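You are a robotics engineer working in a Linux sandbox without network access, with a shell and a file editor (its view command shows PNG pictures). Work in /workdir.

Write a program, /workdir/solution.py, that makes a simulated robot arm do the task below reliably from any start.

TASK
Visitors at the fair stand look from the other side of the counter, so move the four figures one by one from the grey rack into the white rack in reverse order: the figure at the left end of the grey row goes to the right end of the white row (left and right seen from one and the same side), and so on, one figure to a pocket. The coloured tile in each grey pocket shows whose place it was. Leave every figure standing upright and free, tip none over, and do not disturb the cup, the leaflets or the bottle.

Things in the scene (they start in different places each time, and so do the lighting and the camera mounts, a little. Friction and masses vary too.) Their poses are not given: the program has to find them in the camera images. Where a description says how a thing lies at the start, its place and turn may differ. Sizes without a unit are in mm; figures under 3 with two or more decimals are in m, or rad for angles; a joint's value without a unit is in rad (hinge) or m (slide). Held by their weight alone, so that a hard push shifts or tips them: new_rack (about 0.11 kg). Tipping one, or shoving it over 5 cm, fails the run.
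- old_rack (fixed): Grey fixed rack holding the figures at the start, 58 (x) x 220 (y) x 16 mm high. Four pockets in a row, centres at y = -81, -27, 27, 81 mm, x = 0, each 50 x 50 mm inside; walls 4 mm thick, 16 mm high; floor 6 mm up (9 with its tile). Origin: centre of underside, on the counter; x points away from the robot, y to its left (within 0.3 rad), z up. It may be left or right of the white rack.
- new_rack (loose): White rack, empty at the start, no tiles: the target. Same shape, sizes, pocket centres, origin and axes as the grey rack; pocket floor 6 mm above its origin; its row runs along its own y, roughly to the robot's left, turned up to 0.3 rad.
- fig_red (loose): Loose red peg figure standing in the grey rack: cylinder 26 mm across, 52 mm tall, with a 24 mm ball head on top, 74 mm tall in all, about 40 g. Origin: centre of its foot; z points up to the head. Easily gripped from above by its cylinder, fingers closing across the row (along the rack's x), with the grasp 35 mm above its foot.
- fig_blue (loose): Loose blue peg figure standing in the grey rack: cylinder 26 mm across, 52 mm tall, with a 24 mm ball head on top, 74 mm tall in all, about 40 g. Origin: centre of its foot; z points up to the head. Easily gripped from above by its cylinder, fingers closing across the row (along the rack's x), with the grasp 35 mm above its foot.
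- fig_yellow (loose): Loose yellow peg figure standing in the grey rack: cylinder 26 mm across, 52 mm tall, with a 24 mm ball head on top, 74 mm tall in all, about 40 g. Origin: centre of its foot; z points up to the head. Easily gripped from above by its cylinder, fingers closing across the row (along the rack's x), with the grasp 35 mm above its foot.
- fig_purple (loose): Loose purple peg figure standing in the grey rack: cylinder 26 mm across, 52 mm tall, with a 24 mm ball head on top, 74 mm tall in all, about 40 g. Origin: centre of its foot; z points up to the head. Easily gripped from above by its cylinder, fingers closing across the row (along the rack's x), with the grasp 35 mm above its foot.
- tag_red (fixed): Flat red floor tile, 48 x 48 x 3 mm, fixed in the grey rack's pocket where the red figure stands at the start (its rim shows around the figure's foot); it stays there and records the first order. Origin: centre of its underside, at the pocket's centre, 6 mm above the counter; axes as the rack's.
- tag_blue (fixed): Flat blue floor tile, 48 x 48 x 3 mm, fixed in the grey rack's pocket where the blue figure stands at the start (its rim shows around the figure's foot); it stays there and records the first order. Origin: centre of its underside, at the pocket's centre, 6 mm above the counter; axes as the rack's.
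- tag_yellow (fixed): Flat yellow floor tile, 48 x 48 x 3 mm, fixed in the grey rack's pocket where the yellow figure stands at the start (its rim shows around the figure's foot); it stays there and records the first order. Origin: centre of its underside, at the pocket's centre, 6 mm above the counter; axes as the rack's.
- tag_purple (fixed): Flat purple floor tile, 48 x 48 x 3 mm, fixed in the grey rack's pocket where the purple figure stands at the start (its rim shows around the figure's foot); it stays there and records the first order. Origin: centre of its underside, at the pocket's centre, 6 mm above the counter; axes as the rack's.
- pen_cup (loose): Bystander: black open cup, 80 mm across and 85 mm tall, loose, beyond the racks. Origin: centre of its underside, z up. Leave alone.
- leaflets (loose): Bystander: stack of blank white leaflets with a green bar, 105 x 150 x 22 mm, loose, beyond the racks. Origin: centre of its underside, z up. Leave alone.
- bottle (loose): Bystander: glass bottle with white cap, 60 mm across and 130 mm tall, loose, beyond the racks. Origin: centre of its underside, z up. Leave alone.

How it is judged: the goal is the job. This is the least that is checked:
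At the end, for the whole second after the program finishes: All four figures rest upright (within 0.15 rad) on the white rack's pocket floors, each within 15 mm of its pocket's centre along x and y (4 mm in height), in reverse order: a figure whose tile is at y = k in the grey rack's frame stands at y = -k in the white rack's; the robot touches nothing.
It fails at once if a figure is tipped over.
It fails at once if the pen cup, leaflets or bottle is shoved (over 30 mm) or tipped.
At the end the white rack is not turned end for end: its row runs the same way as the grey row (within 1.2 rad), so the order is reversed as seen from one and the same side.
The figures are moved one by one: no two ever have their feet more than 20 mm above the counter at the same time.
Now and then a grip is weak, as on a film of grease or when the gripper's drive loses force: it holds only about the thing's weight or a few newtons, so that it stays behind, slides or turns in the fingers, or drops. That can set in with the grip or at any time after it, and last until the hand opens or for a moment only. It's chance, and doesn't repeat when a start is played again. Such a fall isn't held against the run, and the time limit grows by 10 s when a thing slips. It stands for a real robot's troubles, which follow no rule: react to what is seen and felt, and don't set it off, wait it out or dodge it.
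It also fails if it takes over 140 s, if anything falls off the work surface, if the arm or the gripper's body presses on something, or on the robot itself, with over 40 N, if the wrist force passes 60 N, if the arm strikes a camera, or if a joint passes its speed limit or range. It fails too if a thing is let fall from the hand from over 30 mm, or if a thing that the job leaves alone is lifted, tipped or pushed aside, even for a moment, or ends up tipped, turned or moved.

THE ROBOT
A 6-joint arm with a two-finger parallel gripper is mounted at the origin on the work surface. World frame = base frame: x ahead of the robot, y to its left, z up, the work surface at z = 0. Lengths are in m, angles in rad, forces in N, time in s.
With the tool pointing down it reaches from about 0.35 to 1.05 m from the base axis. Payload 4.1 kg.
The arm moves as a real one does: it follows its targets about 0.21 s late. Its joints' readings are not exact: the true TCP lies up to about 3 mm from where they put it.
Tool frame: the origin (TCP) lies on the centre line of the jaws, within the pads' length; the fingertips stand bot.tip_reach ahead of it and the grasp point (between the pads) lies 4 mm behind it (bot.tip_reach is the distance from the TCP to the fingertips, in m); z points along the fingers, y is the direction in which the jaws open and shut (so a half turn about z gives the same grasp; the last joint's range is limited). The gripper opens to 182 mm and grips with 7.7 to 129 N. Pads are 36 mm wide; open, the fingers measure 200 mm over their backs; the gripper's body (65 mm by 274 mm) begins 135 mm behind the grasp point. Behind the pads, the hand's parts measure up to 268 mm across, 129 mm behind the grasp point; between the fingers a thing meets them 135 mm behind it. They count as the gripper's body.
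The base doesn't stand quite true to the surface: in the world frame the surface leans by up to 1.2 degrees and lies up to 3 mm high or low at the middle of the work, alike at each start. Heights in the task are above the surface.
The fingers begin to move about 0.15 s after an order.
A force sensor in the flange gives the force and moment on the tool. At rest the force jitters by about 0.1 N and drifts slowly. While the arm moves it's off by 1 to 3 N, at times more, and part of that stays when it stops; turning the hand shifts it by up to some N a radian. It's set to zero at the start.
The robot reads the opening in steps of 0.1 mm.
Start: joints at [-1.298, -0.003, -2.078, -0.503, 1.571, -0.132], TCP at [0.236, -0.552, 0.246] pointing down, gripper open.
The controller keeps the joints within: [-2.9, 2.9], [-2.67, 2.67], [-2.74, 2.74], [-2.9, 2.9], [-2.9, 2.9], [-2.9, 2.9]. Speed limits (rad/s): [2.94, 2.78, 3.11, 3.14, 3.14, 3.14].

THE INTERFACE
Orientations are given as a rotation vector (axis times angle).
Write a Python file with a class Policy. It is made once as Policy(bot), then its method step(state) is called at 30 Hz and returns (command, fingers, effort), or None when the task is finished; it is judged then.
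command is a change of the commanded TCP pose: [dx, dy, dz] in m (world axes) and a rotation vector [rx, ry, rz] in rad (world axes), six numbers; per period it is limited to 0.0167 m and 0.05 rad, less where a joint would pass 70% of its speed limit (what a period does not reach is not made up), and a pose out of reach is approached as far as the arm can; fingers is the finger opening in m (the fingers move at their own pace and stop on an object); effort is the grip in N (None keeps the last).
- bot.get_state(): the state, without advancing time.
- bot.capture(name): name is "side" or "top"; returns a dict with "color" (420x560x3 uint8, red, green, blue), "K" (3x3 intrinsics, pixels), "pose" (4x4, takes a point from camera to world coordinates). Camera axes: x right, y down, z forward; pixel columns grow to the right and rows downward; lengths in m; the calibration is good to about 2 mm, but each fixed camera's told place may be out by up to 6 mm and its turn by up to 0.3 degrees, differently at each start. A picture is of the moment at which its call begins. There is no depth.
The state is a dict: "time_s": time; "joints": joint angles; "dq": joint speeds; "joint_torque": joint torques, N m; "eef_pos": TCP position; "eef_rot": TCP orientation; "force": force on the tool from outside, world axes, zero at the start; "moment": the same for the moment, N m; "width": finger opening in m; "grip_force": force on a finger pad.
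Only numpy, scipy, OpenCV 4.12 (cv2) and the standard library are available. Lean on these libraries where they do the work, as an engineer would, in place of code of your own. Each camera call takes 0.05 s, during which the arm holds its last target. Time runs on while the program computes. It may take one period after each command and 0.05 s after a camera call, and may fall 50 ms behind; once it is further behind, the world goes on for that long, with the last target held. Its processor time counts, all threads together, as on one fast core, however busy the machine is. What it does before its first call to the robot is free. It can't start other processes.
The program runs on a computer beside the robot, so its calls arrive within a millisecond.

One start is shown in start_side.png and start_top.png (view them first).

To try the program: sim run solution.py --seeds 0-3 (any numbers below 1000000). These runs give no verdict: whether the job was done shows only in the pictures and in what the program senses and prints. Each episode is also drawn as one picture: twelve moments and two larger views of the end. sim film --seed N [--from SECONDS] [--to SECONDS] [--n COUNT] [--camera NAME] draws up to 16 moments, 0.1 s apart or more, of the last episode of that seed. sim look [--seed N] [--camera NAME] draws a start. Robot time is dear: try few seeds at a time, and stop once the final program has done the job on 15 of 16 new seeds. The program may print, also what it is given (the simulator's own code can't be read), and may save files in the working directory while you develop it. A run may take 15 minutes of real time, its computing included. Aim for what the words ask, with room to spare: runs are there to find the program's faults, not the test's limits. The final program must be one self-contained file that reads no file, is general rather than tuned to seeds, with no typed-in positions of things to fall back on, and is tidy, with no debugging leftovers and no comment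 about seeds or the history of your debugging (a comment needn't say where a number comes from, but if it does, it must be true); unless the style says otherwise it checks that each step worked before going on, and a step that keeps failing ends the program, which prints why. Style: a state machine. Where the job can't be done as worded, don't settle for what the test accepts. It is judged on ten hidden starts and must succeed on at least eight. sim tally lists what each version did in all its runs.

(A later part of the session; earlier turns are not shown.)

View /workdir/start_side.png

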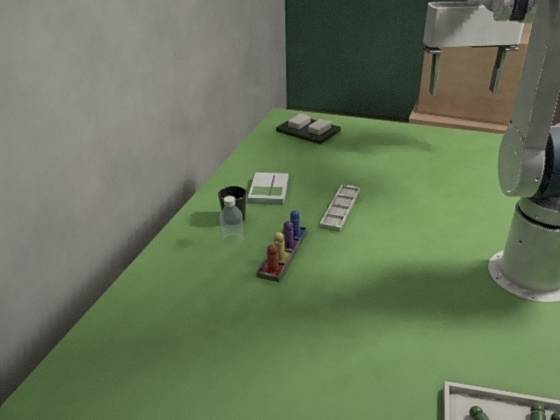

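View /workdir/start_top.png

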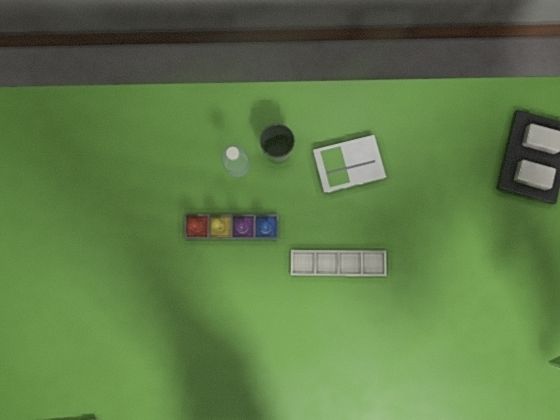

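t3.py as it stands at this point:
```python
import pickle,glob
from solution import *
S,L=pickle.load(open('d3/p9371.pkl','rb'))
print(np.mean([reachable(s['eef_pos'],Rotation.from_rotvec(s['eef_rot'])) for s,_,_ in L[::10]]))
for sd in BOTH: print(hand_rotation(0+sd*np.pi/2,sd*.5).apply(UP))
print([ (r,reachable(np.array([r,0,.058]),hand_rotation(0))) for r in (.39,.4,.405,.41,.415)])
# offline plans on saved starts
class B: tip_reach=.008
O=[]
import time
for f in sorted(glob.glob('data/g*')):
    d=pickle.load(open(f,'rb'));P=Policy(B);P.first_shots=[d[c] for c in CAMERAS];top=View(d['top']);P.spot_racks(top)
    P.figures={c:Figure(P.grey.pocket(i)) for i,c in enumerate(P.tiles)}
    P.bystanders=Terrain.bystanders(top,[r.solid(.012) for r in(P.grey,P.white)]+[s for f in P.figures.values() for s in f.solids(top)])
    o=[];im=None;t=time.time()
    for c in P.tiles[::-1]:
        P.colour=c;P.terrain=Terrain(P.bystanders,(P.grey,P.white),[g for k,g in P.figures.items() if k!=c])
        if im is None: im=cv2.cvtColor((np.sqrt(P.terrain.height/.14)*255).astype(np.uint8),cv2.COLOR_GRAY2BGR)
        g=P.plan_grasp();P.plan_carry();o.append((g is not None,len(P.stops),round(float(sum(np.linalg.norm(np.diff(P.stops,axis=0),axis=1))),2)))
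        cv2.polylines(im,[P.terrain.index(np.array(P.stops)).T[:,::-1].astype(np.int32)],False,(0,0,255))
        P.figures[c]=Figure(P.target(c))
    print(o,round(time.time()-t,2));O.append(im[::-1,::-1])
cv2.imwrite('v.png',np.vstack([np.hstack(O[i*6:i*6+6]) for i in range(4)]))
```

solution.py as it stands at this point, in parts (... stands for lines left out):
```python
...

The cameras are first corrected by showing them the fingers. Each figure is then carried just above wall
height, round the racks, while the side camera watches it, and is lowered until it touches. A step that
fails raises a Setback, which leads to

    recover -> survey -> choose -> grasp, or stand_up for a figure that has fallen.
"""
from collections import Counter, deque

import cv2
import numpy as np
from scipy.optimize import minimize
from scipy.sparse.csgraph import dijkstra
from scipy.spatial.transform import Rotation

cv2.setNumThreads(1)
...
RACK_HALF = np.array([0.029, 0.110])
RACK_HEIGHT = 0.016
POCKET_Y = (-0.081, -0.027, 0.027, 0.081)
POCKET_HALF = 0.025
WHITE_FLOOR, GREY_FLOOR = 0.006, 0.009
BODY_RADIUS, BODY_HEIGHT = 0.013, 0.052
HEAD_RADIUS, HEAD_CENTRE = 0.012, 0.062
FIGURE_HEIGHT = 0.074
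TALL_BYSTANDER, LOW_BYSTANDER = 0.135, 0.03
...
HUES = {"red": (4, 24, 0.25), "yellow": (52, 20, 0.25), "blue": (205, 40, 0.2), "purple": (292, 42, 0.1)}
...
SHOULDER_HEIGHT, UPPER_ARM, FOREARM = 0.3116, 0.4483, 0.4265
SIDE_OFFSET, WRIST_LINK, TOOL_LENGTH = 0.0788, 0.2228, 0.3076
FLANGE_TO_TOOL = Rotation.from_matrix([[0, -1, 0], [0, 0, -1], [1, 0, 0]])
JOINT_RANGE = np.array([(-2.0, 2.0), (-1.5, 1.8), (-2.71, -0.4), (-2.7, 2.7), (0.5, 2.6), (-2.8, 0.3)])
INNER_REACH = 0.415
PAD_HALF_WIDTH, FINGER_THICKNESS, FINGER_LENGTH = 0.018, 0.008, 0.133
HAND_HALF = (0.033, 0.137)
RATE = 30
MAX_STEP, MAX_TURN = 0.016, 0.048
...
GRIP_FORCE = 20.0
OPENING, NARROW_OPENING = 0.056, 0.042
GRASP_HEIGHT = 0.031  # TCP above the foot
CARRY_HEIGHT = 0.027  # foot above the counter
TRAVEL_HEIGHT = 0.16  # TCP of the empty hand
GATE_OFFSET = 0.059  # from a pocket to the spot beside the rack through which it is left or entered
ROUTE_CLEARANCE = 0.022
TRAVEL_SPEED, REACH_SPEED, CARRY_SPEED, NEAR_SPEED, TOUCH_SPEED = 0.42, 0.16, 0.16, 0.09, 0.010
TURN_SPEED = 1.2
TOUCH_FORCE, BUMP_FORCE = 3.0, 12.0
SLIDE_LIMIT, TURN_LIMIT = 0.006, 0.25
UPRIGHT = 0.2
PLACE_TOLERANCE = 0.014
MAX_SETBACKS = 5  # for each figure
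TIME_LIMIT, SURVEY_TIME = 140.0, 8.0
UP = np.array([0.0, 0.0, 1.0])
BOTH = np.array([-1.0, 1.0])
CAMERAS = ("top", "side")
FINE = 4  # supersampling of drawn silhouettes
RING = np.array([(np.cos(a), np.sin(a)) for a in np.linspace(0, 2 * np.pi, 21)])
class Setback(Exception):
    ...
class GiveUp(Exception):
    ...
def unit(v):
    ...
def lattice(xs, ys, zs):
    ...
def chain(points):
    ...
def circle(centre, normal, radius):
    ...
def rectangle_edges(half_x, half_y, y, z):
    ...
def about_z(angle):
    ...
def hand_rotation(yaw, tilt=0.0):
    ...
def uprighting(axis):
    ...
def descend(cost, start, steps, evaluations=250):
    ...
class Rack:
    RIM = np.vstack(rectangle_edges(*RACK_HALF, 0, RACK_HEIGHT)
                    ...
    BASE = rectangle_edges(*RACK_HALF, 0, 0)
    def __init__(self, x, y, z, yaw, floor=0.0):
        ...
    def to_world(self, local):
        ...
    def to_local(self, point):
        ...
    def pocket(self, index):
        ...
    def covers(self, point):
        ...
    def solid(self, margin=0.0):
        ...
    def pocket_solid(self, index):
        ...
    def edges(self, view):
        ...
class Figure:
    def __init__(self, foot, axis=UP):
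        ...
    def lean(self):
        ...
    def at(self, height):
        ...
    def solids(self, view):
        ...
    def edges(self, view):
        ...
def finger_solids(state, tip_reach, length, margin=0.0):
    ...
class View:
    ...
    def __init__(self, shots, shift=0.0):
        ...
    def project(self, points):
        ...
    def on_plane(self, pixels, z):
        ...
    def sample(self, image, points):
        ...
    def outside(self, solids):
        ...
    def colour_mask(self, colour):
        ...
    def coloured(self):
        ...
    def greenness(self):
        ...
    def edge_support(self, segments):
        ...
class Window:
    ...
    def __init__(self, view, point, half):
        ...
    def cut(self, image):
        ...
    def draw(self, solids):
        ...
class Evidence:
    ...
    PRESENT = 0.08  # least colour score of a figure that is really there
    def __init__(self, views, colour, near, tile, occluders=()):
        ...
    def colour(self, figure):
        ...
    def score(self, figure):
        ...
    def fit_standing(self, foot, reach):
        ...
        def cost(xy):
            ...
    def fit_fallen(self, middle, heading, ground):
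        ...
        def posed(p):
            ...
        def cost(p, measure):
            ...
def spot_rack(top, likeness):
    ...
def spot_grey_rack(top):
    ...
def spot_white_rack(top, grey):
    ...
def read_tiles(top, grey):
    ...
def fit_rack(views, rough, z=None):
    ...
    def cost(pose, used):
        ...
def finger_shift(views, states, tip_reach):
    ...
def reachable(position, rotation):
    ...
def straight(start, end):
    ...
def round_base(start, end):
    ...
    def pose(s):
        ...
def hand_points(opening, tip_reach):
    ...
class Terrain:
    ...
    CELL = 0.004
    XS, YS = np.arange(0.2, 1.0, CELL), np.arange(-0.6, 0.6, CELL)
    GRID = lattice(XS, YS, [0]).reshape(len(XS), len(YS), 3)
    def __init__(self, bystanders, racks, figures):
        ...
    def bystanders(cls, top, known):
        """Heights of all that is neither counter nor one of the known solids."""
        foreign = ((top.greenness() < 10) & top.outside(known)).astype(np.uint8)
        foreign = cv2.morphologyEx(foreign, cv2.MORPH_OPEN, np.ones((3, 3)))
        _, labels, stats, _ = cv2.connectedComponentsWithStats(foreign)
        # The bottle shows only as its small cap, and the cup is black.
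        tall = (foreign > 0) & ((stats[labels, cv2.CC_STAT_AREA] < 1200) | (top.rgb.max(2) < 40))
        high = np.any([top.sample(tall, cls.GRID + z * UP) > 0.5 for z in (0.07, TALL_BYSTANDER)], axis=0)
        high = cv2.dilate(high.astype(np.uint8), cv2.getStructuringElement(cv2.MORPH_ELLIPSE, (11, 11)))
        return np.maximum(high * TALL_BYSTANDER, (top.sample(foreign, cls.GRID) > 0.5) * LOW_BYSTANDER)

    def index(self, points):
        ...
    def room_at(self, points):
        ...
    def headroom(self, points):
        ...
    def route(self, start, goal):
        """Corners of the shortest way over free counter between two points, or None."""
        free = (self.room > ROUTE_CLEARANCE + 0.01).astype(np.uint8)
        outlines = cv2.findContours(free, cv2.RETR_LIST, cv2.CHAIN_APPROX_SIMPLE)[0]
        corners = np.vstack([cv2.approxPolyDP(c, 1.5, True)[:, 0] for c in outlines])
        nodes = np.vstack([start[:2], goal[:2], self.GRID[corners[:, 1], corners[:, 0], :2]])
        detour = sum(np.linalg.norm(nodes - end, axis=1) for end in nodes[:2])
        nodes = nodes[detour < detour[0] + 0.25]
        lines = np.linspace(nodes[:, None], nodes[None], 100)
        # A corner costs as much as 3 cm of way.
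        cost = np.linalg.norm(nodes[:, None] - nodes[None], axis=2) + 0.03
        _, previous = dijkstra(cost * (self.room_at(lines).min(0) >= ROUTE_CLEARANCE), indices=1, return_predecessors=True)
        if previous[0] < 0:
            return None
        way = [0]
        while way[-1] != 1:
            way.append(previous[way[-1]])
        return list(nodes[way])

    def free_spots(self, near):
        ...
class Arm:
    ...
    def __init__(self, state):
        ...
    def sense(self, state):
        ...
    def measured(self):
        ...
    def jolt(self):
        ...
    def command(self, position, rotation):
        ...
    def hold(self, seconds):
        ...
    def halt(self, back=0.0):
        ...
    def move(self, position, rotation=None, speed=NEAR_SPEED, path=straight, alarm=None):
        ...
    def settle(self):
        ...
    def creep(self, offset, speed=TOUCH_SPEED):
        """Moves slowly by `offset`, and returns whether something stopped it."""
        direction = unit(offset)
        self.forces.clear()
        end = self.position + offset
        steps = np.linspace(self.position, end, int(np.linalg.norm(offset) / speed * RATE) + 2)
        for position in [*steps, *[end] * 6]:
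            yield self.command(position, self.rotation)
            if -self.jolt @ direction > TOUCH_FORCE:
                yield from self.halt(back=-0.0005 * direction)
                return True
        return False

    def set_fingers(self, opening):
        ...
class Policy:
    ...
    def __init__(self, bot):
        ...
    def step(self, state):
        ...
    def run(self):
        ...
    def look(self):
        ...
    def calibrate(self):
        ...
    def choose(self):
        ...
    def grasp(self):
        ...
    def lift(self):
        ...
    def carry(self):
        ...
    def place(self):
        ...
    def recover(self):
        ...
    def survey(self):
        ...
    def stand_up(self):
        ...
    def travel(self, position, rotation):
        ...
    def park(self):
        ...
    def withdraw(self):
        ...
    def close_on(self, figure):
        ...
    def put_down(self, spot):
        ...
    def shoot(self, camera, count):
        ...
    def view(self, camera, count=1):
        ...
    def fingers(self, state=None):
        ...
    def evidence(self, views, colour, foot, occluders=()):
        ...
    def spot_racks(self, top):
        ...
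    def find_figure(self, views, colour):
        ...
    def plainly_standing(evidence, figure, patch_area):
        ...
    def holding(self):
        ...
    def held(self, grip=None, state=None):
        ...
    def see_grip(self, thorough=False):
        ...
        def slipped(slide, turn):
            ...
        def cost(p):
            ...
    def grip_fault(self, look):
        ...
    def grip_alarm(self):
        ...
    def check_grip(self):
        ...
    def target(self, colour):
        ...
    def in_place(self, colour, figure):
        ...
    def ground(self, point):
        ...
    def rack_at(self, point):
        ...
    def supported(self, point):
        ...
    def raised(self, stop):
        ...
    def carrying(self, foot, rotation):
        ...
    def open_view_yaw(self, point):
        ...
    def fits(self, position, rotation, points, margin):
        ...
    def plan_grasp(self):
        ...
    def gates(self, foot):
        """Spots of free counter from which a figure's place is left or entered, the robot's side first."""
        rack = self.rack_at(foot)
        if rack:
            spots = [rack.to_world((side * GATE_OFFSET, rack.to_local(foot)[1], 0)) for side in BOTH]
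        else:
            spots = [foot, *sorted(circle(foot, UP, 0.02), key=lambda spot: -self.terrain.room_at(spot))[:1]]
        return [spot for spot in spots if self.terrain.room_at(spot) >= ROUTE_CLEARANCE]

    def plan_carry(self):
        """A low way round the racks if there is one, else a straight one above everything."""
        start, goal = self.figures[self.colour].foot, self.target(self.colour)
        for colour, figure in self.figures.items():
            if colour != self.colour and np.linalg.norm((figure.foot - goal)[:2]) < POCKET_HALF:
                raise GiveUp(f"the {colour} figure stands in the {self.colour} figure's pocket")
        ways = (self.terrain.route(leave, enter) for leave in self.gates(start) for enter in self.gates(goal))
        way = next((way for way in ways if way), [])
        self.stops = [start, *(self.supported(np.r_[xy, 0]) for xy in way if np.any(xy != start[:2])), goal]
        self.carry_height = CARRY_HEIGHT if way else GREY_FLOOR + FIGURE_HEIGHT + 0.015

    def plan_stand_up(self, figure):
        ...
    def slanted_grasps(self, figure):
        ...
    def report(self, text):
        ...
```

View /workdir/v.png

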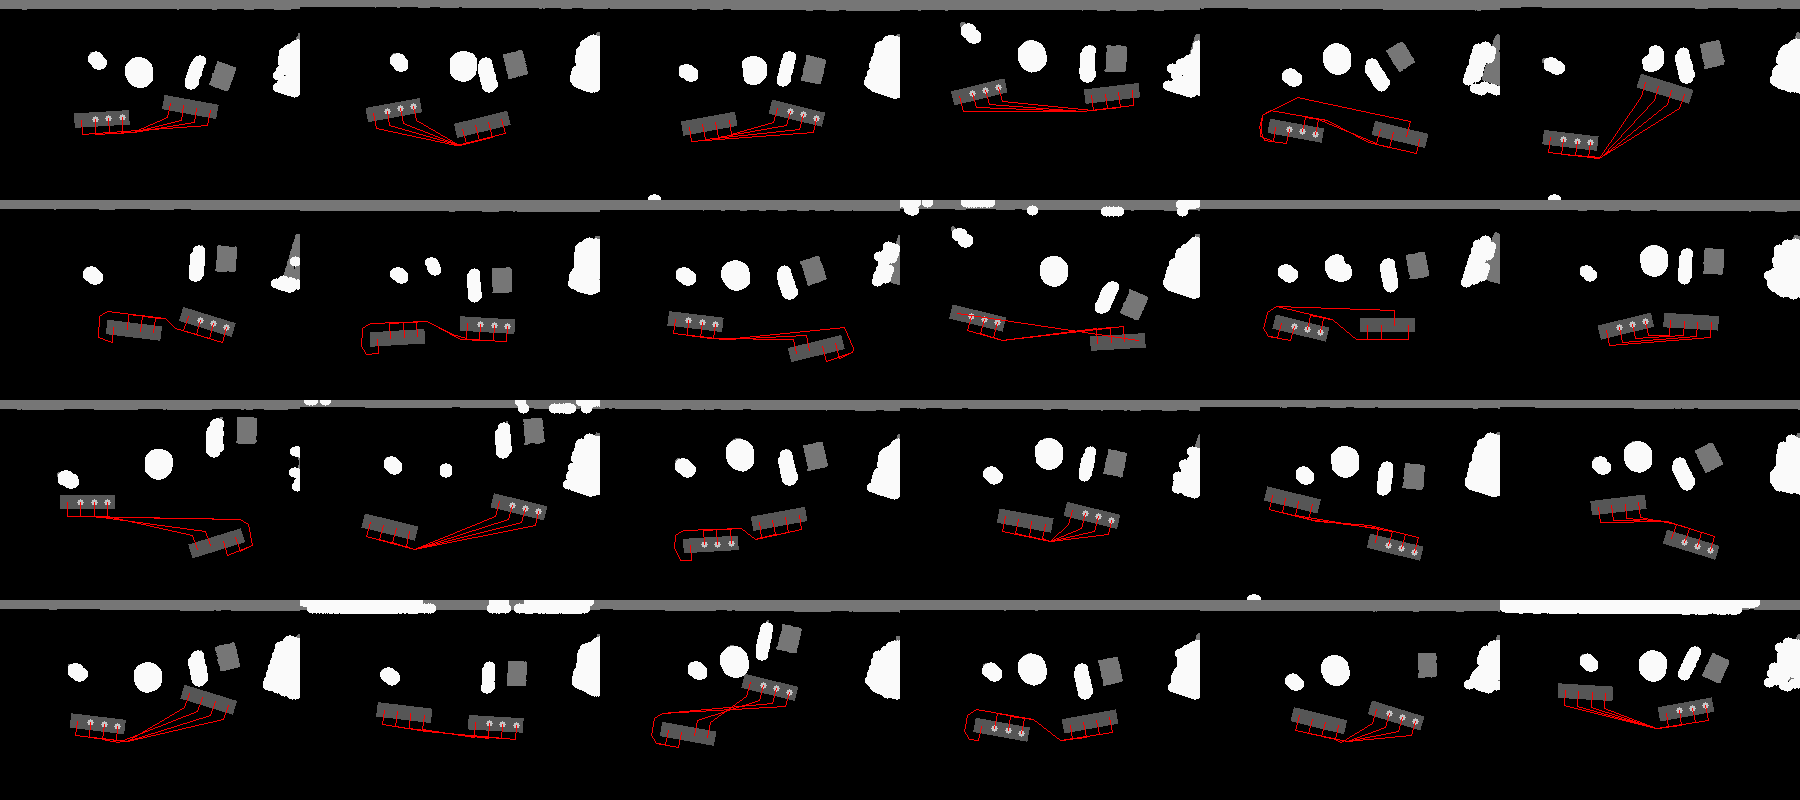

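```bash
cd /workdir; python3 - <<'E'
import pickle,glob
from solution import *
for f in sorted(glob.glob('data/g*')):
    d=pickle.load(open(f,'rb'));v=View(d['top']);m=cv2.blur(v.rgb.max(2),(21,21));m[:100]=999;m[200:]=999;m[:,330:]=999;m[:,:180]=999
    i,j=np.unravel_index(m.argmin(),m.shape);g=v.greenness()
    c=(slice(i-10,i+10),slice(j-10,j+10));sh=(slice(300,390),slice(100,480))
    k=np.argmin(v.rgb[sh][...,1])
    print(np.percentile(g[c],[50,95]).round(),np.percentile(v.rgb[c].max(2),[50,95]).round(),'shadow',g[sh].ravel()[k].round(),v.rgb[sh][...,1].min().round(),'min green',np.percentile(g[sh],.1).round())
E
```

```text
[0. 3.] [14. 32.] shadow 46.0 103.0 min green 44.0
[0. 2.] [14. 29.] shadow 47.0 116.0 min green 34.0
[ 9. 11.] [33. 39.] shadow 36.0 76.0 min green 28.0
[0. 2.] [ 6. 23.] shadow 45.0 100.0 min green 44.0
[0. 2.] [ 9. 25.] shadow 20.0 42.0 min green 2.0
[12. 13.] [35. 41.] shadow -5.0 28.0 min green -28.0
[16. 18.] [44. 52.] shadow 49.0 117.0 min green 48.0
[14. 15.] [39. 44.] shadow 44.0 110.0 min green 26.0
[0. 1.] [14. 26.] shadow 21.0 39.0 min green 1.0
[0. 3.] [ 9. 28.] shadow 6.0 33.0 min green 4.0
[11. 13.] [30. 39.] shadow -3.0 28.0 min green 18.0
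[0. 2.] [22. 39.] shadow 40.0 93.0 min green 39.0
[0. 1.] [14. 29.] shadow 21.0 73.0 min green 2.0
[15. 16.] [46. 54.] shadow 19.0 48.0 min green 8.0
[0. 2.] [11. 24.] shadow -24.0 16.0 min green -43.0
[0. 2.] [ 8. 27.] shadow 47.0 109.0 min green 45.0
[0. 1.] [11. 26.] shadow -16.0 5.0 min green -40.0
[0. 1.] [13. 31.] shadow -16.0 13.0 min green -49.0
[0. 1.] [14. 25.] shadow 41.0 104.0 min green 34.0
[12. 14.] [40. 45.] shadow 33.0 83.0 min green 33.0
[0. 2.] [20. 30.] shadow 25.0 70.0 min green 4.0
[0. 1.] [11. 30.] shadow 35.0 84.0 min green 36.0
[0. 1.] [23. 43.] shadow 39.0 99.0 min green 39.0
[0. 1.] [18. 33.] shadow 37.0 86.0 min green 36.0
```

```bash
cd /workdir; python3 - <<'E'
s=open('solution.py').read()
a=s.index('        foreign = ((top.greenness()');b=s.index('        high = np.any([top.sample(tall')
s=s[:a]+'''        dark = top.rgb.max(2) < 60
        foreign = (((top.greenness() < 10) | dark) & top.outside(known)).astype(np.uint8)
        foreign = cv2.morphologyEx(foreign, cv2.MORPH_OPEN, np.ones((3, 3)))
        _, labels, stats, _ = cv2.connectedComponentsWithStats(foreign)
        # The bottle shows as little more than its cap, and the cup is black.
        small = stats[:, [cv2.CC_STAT_WIDTH, cv2.CC_STAT_HEIGHT]].max(1) < 38
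        tall = (foreign > 0) & (small[labels] | dark)
'''+s[b:]
s=s.replace('''        """Corners of the shortest way over free counter between two points, or None."""''','''        """Cost and corners of the shortest way over free counter between two points (no corners if there is none)."""''')
s=s.replace('''        _, previous = dijkstra(cost * (self.room_at(lines).min(0) >= ROUTE_CLEARANCE), indices=1, return_predecessors=True)
        if previous[0] < 0:
            return None
''','''        clear = self.room_at(lines).min(0) >= ROUTE_CLEARANCE
        totals, previous = dijkstra(cost * clear, indices=1, return_predecessors=True)
        if previous[0] < 0:
            return np.inf, []
''').replace("        return list(nodes[way])","        return totals[0], list(nodes[way])")
s=s.replace('''        ways = (self.terrain.route(leave, enter) for leave in self.gates(start) for enter in self.gates(goal))
        way = next((way for way in ways if way), [])
''','''        best, way = np.inf, []
        for leave, enter in product(self.gates(start), self.gates(goal)):
            cost, corners = self.terrain.route(leave, enter)
            # The robot's side of the racks is preferred, as the bystanders are on the other.
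            cost += leave[0] + enter[0]
            if cost < best:
                best, way = cost, corners
''').replace("from collections import Counter, deque\n","from collections import Counter, deque\nfrom itertools import product\n").replace("is left or entered, the robot's side first.","is left or entered.")
open('solution.py','w').write(s)
E
python3 t3.py | cut -c1-100 | head -30
cat > dev_tail.py <<'E'

import pickle, os, time as _t
_P = Policy
class Policy(_P):
    def __init__(s, bot):
        super().__init__(bot); s.log=[]; s.seen=[]; s.shots=[]; s.notes=[]
    def step(s, st):
        r = super().step(st)
        s.log.append((st, s.arm.position.copy(), s.colour, s.grip is not None, float(np.linalg.norm(s.arm.jolt))))
        if r is None:
            f=np.array([(l[0]['width'],l[0]['grip_force']) for l in s.log if l[3]]+[(.0255,20)])
            a=np.array([x[1:] for x in s.seen if x[1] is not None]+[(0,.5)])
            print('pid',os.getpid(),'minw %.1f ming %.1f'%(f[:,0].min()*1e3,f[:,1].min()),'slide',dict(Counter(np.round(a[:,0],1).tolist())),'mincol %.2f'%a[:,1].min(),'unseen',sum(x[1] is None for x in s.seen),'miss',s.notes)
            print('final',[(c,np.round(((g.foot-s.target(c))@s.white.axes)[:2]*1e3,1).tolist(),round(g.lean,2)) for c,g in s.figures.items()])
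            pickle.dump(dict(log=s.log,shots=s.shots,shifts=s.shifts,first=s.first_shots,tiles=s.tiles,racks=[(*k.origin,k.yaw,k.floor) for k in (s.grey,s.white)]),open('d4/p%d.pkl'%os.getpid(),'wb'))
        return r
    def shoot(s,c,n):
        st=s.bot.get_state();r=super().shoot(c,n)
        if s.shifts: s.shots.append((st,c,r,s.colour,s.grip and (s.grip.foot,s.grip.axis)))
        return r
    def evidence(s,*a):
        s.ev=super().evidence(*a);return s.ev
    def see_grip(s,thorough=False):
        g=super().see_grip(thorough)
        s.seen.append((s.arm.state['time_s'],g and (s.grip.foot-g.foot)@s.grip.axis*1e3, g and s.ev.colour(s.held(g,s.shots[-1][0]))))
        if thorough: s.report('thorough %s'%(g and (round(s.seen[-1][1],1),round(s.held(g).lean,2)),))
        return g
    def put_down(s,spot):
        m=yield from super().put_down(spot); s.notes.append(m and round(float(m)*1e3,1)); return m
    def survey(s):
        r=yield from super().survey()
        for c,g in s.figures.items():
            if not s.in_place(c,g) and (g.lean>.01 or not s.grey.covers(g.foot)): s.report(f'{c} at {np.round(g.foot*1e3)} axis {np.round(g.axis,2)}')
        return r
E
mkdir -p d4; cat solution.py dev_tail.py > dev.py; sim run dev.py --seeds 4-11 | grep -v drawn
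```

View /workdir/v.png

```text
1.0
[-4.79425539e-01 -1.06453854e-16 -8.77582562e-01]
[-4.79425539e-01  1.06453854e-16 -8.77582562e-01]
[(0.39, False), (0.4, False), (0.405, False), (0.41, False), (0.415, True)]
[(True, 4, 0.62), (True, 5, 0.52), (True, 5, 0.41), (True, 5, 0.31)] 0.11
[(True, 5, 0.65), (True, 5, 0.54), (True, 5, 0.44), (True, 5, 0.35)] 0.09
[(True, 4, 0.29), (True, 4, 0.4), (True, 4, 0.5), (True, 4, 0.61)] 0.08
[(True, 5, 0.8), (True, 5, 0.7), (True, 5, 0.59), (True, 4, 0.49)] 0.07
[(True, 6, 0.7), (True, 6, 0.59), (True, 6, 0.48), (True, 4, 0.37)] 0.08
[(True, 5, 0.7), (True, 5, 0.61), (True, 4, 0.44), (True, 4, 0.35)] 0.06
[(True, 6, 0.25), (True, 6, 0.36), (True, 6, 0.46), (True, 6, 0.57)] 0.07
[(True, 6, 0.34), (True, 6, 0.44), (True, 6, 0.55), (True, 6, 0.66)] 0.08
[(True, 5, 0.76), (True, 5, 0.65), (True, 5, 0.54), (True, 4, 0.44)] 0.12
[(True, 2, 0.73), (True, 5, 0.75), (True, 5, 0.64), (True, 5, 0.54)] 0.08
[(True, 6, 0.65), (True, 6, 0.54), (True, 6, 0.43), (True, 6, 0.32)] 0.07
[(True, 4, 0.52), (True, 4, 0.42), (True, 4, 0.31), (True, 4, 0.2)] 0.06
[(True, 4, 0.78), (True, 4, 0.67), (True, 4, 0.57), (True, 4, 0.47)] 0.05
[(True, 5, 0.51), (True, 5, 0.61), (True, 5, 0.71), (True, 5, 0.81)] 0.1
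[(True, 6, 0.59), (True, 6, 0.48), (True, 6, 0.37), (True, 6, 0.26)] 0.05
[(True, 5, 0.25), (True, 5, 0.34), (True, 5, 0.44), (True, 5, 0.55)] 0.07
[(True, 4, 0.4), (True, 4, 0.51), (True, 6, 0.62), (True, 6, 0.73)] 0.06
[(True, 4, 0.27), (True, 5, 0.37), (True, 5, 0.48), (True, 5, 0.59)] 0.05
[(True, 5, 0.72), (True, 5, 0.62), (True, 5, 0.52), (True, 5, 0.43)] 0.14
[(True, 4, 0.33), (True, 4, 0.44), (True, 5, 0.55), (True, 5, 0.65)] 0.11
[(True, 4, 0.3), (True, 4, 0.38), (True, 4, 0.48), (True, 4, 0.58)] 0.07
[(True, 6, 0.67), (True, 6, 0.56), (True, 6, 0.45), (True, 6, 0.34)] 0.08
[(True, 5, 0.29), (True, 5, 0.38), (True, 5, 0.48), (True, 5, 0.59)] 0.09
[(True, 5, 0.39), (True, 5, 0.5), (True, 5, 0.6), (True, 5, 0.71)] 0.11
seed 4: stopped at 18.69 s: the program stopped with an error, or used up its computing time (18.69 s, 0.92 s of it while the program computed)
  peaks (forces smoothed over 0.04 s; joint_speed as a share of its limit): {'wrist_N': 2.88, 'joint_speed': 0.38}
  printed:
    Traceback (most recent call last):
      File "/workdir/dev.py", line 1107, in step
        s.log.append((st, s.arm.position.copy(), s.colour, s.grip is not None, float(np.linalg.norm(s.arm.jolt))))
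                                                                                                    ^^^^^^^^^^
      File "/workdir/dev.py", line 553, in jolt
        return self.forces[-1] - self.forces[0]
               ~~~~~~~~~~~^^^^
    IndexError: deque index out of range
seed 5: stopped at 22.37 s: the program stopped with an error, or used up its computing time (22.37 s, 1.02 s of it while the program computed)
  peaks (forces smoothed over 0.04 s; joint_speed as a share of its limit): {'wrist_N': 2.91, 'joint_speed': 0.57}
  printed:
    Traceback (most recent call last):
      File "/workdir/dev.py", line 1107, in step
        s.log.append((st, s.arm.position.copy(), s.colour, s.grip is not None, float(np.linalg.norm(s.arm.jolt))))
                                                                                                    ^^^^^^^^^^
      File "/workdir/dev.py", line 553, in jolt
        return self.forces[-1] - self.forces[0]
               ~~~~~~~~~~~^^^^
    IndexError: deque index out of range
seed 6: stopped at 19.01 s: the program stopped with an error, or used up its computing time (19.01 s, 0.96 s of it while the program computed)
  peaks (forces smoothed over 0.04 s; joint_speed as a share of its limit): {'wrist_N': 2.63, 'joint_speed': 0.31}
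  printed:
    Traceback (most recent call last):
      File "/workdir/dev.py", line 1107, in step
        s.log.append((st, s.arm.position.copy(), s.colour, s.grip is not None, float(np.linalg.norm(s.arm.jolt))))
                                                                                                    ^^^^^^^^^^
      File "/workdir/dev.py", line 553, in jolt
        return self.forces[-1] - self.forces[0]
               ~~~~~~~~~~~^^^^
    IndexError: deque index out of range
seed 7: stopped at 21.13 s: the program stopped with an error, or used up its computing time (21.13 s, 1.0 s of it while the program computed)
  peaks (forces smoothed over 0.04 s; joint_speed as a share of its limit): {'wrist_N': 2.85, 'joint_speed': 0.62}
  printed:
    Traceback (most recent call last):
      File "/workdir/dev.py", line 1107, in step
        s.log.append((st, s.arm.position.copy(), s.colour, s.grip is not None, float(np.linalg.norm(s.arm.jolt))))
                                                                                                    ^^^^^^^^^^
      File "/workdir/dev.py", line 553, in jolt
        return self.forces[-1] - self.forces[0]
               ~~~~~~~~~~~^^^^
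    IndexError: deque index out of range
seed 8: stopped at 19.66 s: the program stopped with an error, or used up its computing time (19.66 s, 0.91 s of it while the program computed)
  peaks (forces smoothed over 0.04 s; joint_speed as a share of its limit): {'wrist_N': 2.74, 'joint_speed': 0.36}
  printed:
    Traceback (most recent call last):
      File "/workdir/dev.py", line 1107, in step
        s.log.append((st, s.arm.position.copy(), s.colour, s.grip is not None, float(np.linalg.norm(s.arm.jolt))))
                                                                                                    ^^^^^^^^^^
      File "/workdir/dev.py", line 553, in jolt
        return self.forces[-1] - self.forces[0]
               ~~~~~~~~~~~^^^^
    IndexError: deque index out of range
seed 9: stopped at 21.20 s: the program stopped with an error, or used up its computing time (21.2 s, 1.03 s of it while the program computed)
  peaks (forces smoothed over 0.04 s; joint_speed as a share of its limit): {'wrist_N': 3.02, 'joint_speed': 0.5}
  printed:
    Traceback (most recent call last):
      File "/workdir/dev.py", line 1107, in step
        s.log.append((st, s.arm.position.copy(), s.colour, s.grip is not None, float(np.linalg.norm(s.arm.jolt))))
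                                                                                                    ^^^^^^^^^^
      File "/workdir/dev.py", line 553, in jolt
        return self.forces[-1] - self.forces[0]
               ~~~~~~~~~~~^^^^
    IndexError: deque index out of range
seed 10: stopped at 18.46 s: the program stopped with an error, or used up its computing time (18.46 s, 0.96 s of it while the program computed)
  peaks (forces smoothed over 0.04 s; joint_speed as a share of its limit): {'wrist_N': 2.6, 'joint_speed': 0.33}
  printed:
    Traceback (most recent call last):
      File "/workdir/dev.py", line 1107, in step
        s.log.append((st, s.arm.position.copy(), s.colour, s.grip is not None, float(np.linalg.norm(s.arm.jolt))))
                                                                                                    ^^^^^^^^^^
      File "/workdir/dev.py", line 553, in jolt
        return self.forces[-1] - self.forces[0]
               ~~~~~~~~~~~^^^^
    IndexError: deque index out of range
seed 11: stopped at 18.98 s: the program stopped with an error, or used up its computing time (18.98 s, 0.93 s of it while the program computed)
  peaks (forces smoothed over 0.04 s; joint_speed as a share of its limit): {'wrist_N': 2.54, 'joint_speed': 0.36}
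  printed:
    Traceback (most recent call last):
      File "/workdir/dev.py", line 1107, in step
        s.log.append((st, s.arm.position.copy(), s.colour, s.grip is not None, float(np.linalg.norm(s.arm.jolt))))
                                                                                                    ^^^^^^^^^^
      File "/workdir/dev.py", line 553, in jolt
        return self.forces[-1] - self.forces[0]
               ~~~~~~~~~~~^^^^
    IndexError: deque index out of range
8 run
```

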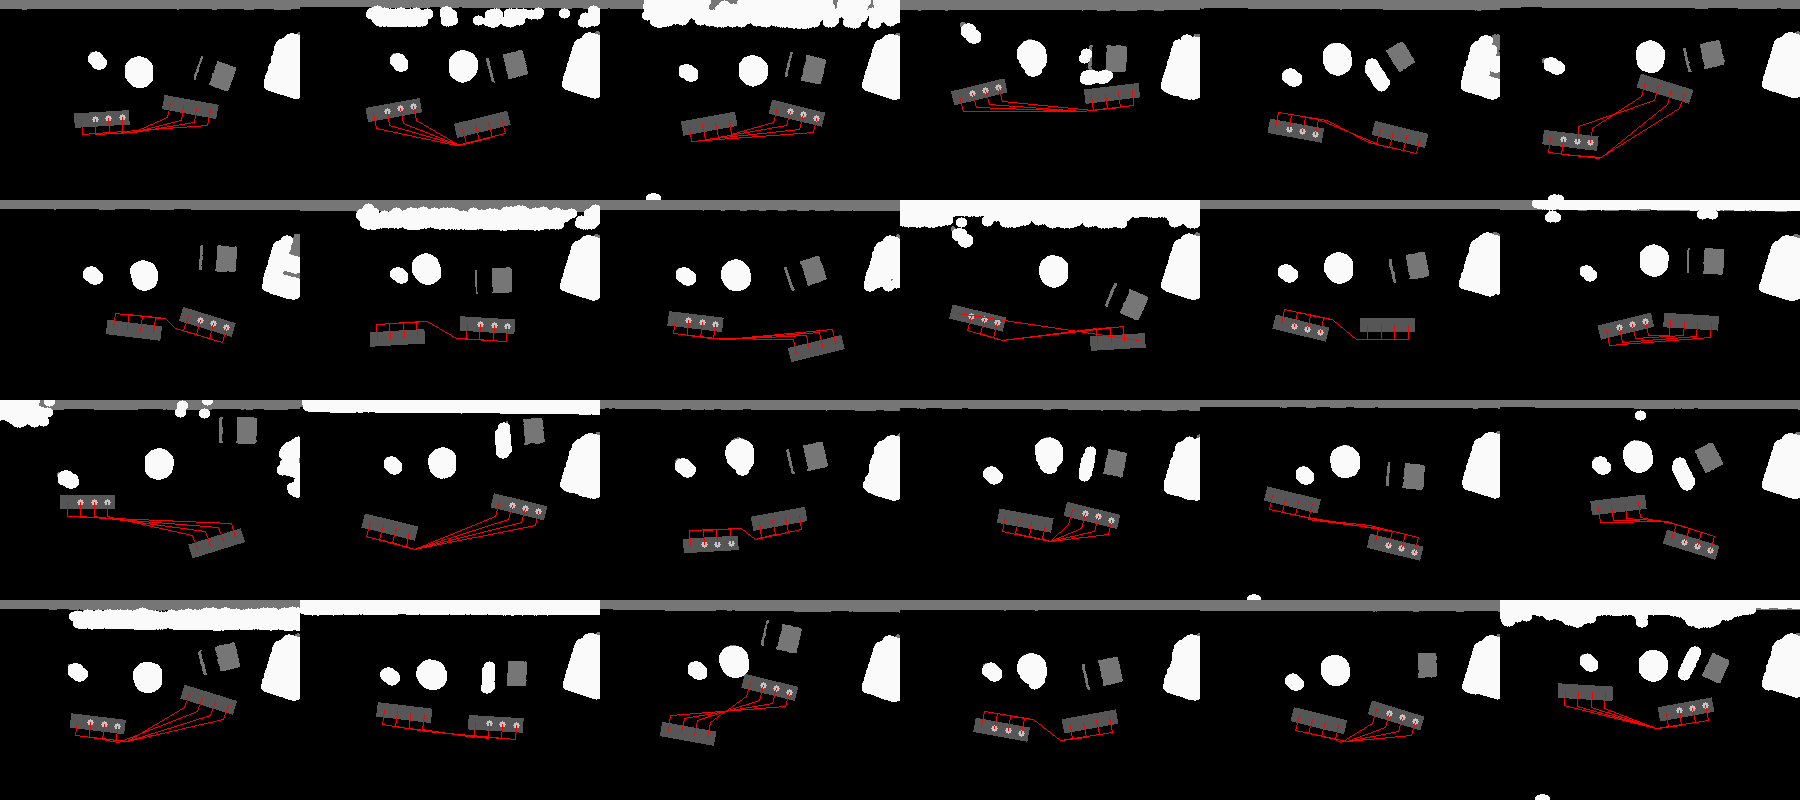

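```bash
cd /workdir; sed -i 's/        self.forces.clear()/        self.forces.extend([self.forces[-1]] * self.forces.maxlen)/' solution.py; wc -l solution.py; cat solution.py dev_tail.py > dev.py; sim run dev.py --seeds 4-7 | grep -v drawn
```

```text
1098 solution.py
seed 4: stopped at 65.28 s: the program stopped with an error, or used up its computing time (65.28 s, 0.91 s of it while the program computed)
  peaks (forces smoothed over 0.04 s; joint_speed as a share of its limit): {'wrist_N': 19.57, 'joint_speed': 0.38}
  printed:
    Traceback (most recent call last):
      File "/workdir/dev.py", line 1113, in step
        pickle.dump(dict(log=s.log,shots=s.shots,shifts=s.shifts,first=s.first_shots,tiles=s.tiles,racks=[(*k.origin,k.yaw,k.floor) for k in (s.grey,s.white)]),open('d4/p%d.pkl'%os.getpid(),'wb'))
        ~~~~~~~~~~~^^^^^^^^^^^^^^^^^^^^^^^^^^^^^^^^^^^^^^^^^^^^^^^^^^^^^^^^^^^^^^^^^^^^^^^^^^^^^^^^^^^^^^^^^^^^^^^^^^^^^^^^^^^^^^^^^^^^^^^^^^^^^^^^^^^^^^^^^^^^^^^^^^^^^^^^^^^^^^^^^^^^^^^^^^^^^^^^^
    OSError: [Errno 27] File too large
    [ 60.9 s] purple: place: the figure is not seen standing in its pocket
    [ 65.1 s] purple: done: all four figures stand in the white rack in reverse order
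    pid 17748 minw 25.5 ming 20.0 slide {0.0: 10, -5.0: 11, -2.5: 4} mincol 0.09 unseen 64 miss [0.1, 0.9, 1.0, 1.1]
    final [('purple', [1.3, 2.6], 0.0), ('yellow', [0.4, -3.0], 0.0), ('blue', [1.1, -7.8], 0.0), ('red', [0.7, 1.9], 0.0)]
seed 5: stopped at 85.08 s: the program stopped with an error, or used up its computing time (85.08 s, 1.44 s of it while the program computed)
  peaks (forces smoothed over 0.04 s; joint_speed as a share of its limit): {'wrist_N': 23.77, 'joint_speed': 0.57}
  printed:
    Traceback (most recent call last):
      File "/workdir/dev.py", line 1113, in step
        pickle.dump(dict(log=s.log,shots=s.shots,shifts=s.shifts,first=s.first_shots,tiles=s.tiles,racks=[(*k.origin,k.yaw,k.floor) for k in (s.grey,s.white)]),open('d4/p%d.pkl'%os.getpid(),'wb'))
        ~~~~~~~~~~~^^^^^^^^^^^^^^^^^^^^^^^^^^^^^^^^^^^^^^^^^^^^^^^^^^^^^^^^^^^^^^^^^^^^^^^^^^^^^^^^^^^^^^^^^^^^^^^^^^^^^^^^^^^^^^^^^^^^^^^^^^^^^^^^^^^^^^^^^^^^^^^^^^^^^^^^^^^^^^^^^^^^^^^^^^^^^^^^^
    OSError: [Errno 27] File too large
    [ 13.8 s] red: lift: the grip has lost its force
    [ 13.8 s] red: thorough (np.float64(-5.0), 0.56)
    [ 15.2 s] red: recover: the hand bumped into something
    [ 15.2 s] red: thorough (np.float64(15.8), 0.01)
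    [ 15.6 s] red: recover: the hand bumped into something
    [ 15.6 s] red: thorough (np.float64(0.7), 0.01)
    [ 84.9 s] yellow: done: all four figures stand in the white rack in reverse order
    pid 17750 minw 25.2 ming 2.0 slide {-5.0: 14, 15.8: 1, 0.7: 1, 0.0: 56, -2.5: 26, 2.5: 17} mincol 0.21 unseen 0 miss [5.8, 4.4, 1.0, 0.8, 1.0]
    final [('yellow', [2.5, -5.6], 0.0), ('purple', [0.1, -7.8], 0.0), ('blue', [0.4, -4.9], 0.0), ('red', [1.6, 0.1], 0.0)]
seed 6: stopped at 92.72 s: the program stopped with an error, or used up its computing time (92.72 s, 2.0 s of it while the program computed)
  peaks (forces smoothed over 0.04 s; joint_speed as a share of its limit): {'wrist_N': 16.15, 'joint_speed': 0.31}
  printed:
    Traceback (most recent call last):
      File "/workdir/dev.py", line 1113, in step
        pickle.dump(dict(log=s.log,shots=s.shots,shifts=s.shifts,first=s.first_shots,tiles=s.tiles,racks=[(*k.origin,k.yaw,k.floor) for k in (s.grey,s.white)]),open('d4/p%d.pkl'%os.getpid(),'wb'))
        ~~~~~~~~~~~^^^^^^^^^^^^^^^^^^^^^^^^^^^^^^^^^^^^^^^^^^^^^^^^^^^^^^^^^^^^^^^^^^^^^^^^^^^^^^^^^^^^^^^^^^^^^^^^^^^^^^^^^^^^^^^^^^^^^^^^^^^^^^^^^^^^^^^^^^^^^^^^^^^^^^^^^^^^^^^^^^^^^^^^^^^^^^^^^
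    OSError: [Errno 27] File too large
    [ 39.1 s] blue: lift: the grip has lost its force
    [ 39.1 s] blue: thorough (np.float64(19.7), 0.04)
    [ 66.2 s] red: carry: the figure has moved in the fingers
    [ 66.2 s] red: thorough (np.float64(6.2), 0.06)
    [ 73.2 s] red: red at [ 439. -254.    2.] axis [0. 0. 1.]
    [ 92.5 s] red: done: all four figures stand in the white rack in reverse order
    pid 17754 minw 25.5 ming 0.8 slide {0.0: 52, 2.5: 31, 5.0: 6, 19.7: 1, 7.5: 2, 6.2: 1} mincol 0.10 unseen 9 miss [-0.9, 0.9, None, 0.9, -4.0, 0.9]
    final [('red', [0.8, 0.1], 0.0), ('blue', [1.1, 1.9], 0.0), ('purple', [0.9, 2.1], 0.0), ('yellow', [-0.5, 7.3], 0.0)]
seed 7: stopped at 84.92 s: the program stopped with an error, or used up its computing time (84.92 s, 2.03 s of it while the program computed)
  peaks (forces smoothed over 0.04 s; joint_speed as a share of its limit): {'wrist_N': 21.73, 'joint_speed': 0.62}
  printed:
    Traceback (most recent call last):
      File "/workdir/dev.py", line 1113, in step
        pickle.dump(dict(log=s.log,shots=s.shots,shifts=s.shifts,first=s.first_shots,tiles=s.tiles,racks=[(*k.origin,k.yaw,k.floor) for k in (s.grey,s.white)]),open('d4/p%d.pkl'%os.getpid(),'wb'))
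        ~~~~~~~~~~~^^^^^^^^^^^^^^^^^^^^^^^^^^^^^^^^^^^^^^^^^^^^^^^^^^^^^^^^^^^^^^^^^^^^^^^^^^^^^^^^^^^^^^^^^^^^^^^^^^^^^^^^^^^^^^^^^^^^^^^^^^^^^^^^^^^^^^^^^^^^^^^^^^^^^^^^^^^^^^^^^^^^^^^^^^^^^^^^^
    OSError: [Errno 27] File too large
    [ 42.2 s] purple: lift: the grip has lost its force
    [ 42.2 s] purple: thorough None
    [ 62.9 s] purple: place: the figure is not seen standing in its pocket
    [ 84.7 s] blue: done: all four figures stand in the white rack in reverse order
    pid 17752 minw 25.5 ming 4.8 slide {0.0: 41, 2.5: 1, -2.5: 10, -5.0: 4} mincol 0.08 unseen 44 miss [1.5, 0.8, None, 1.0, 0.8]
    final [('blue', [-0.2, -7.1], 0.0), ('purple', [-0.7, -2.0], 0.0), ('red', [-0.7, -1.1], 0.0), ('yellow', [-0.0, -1.7], 0.0)]
4 run
```

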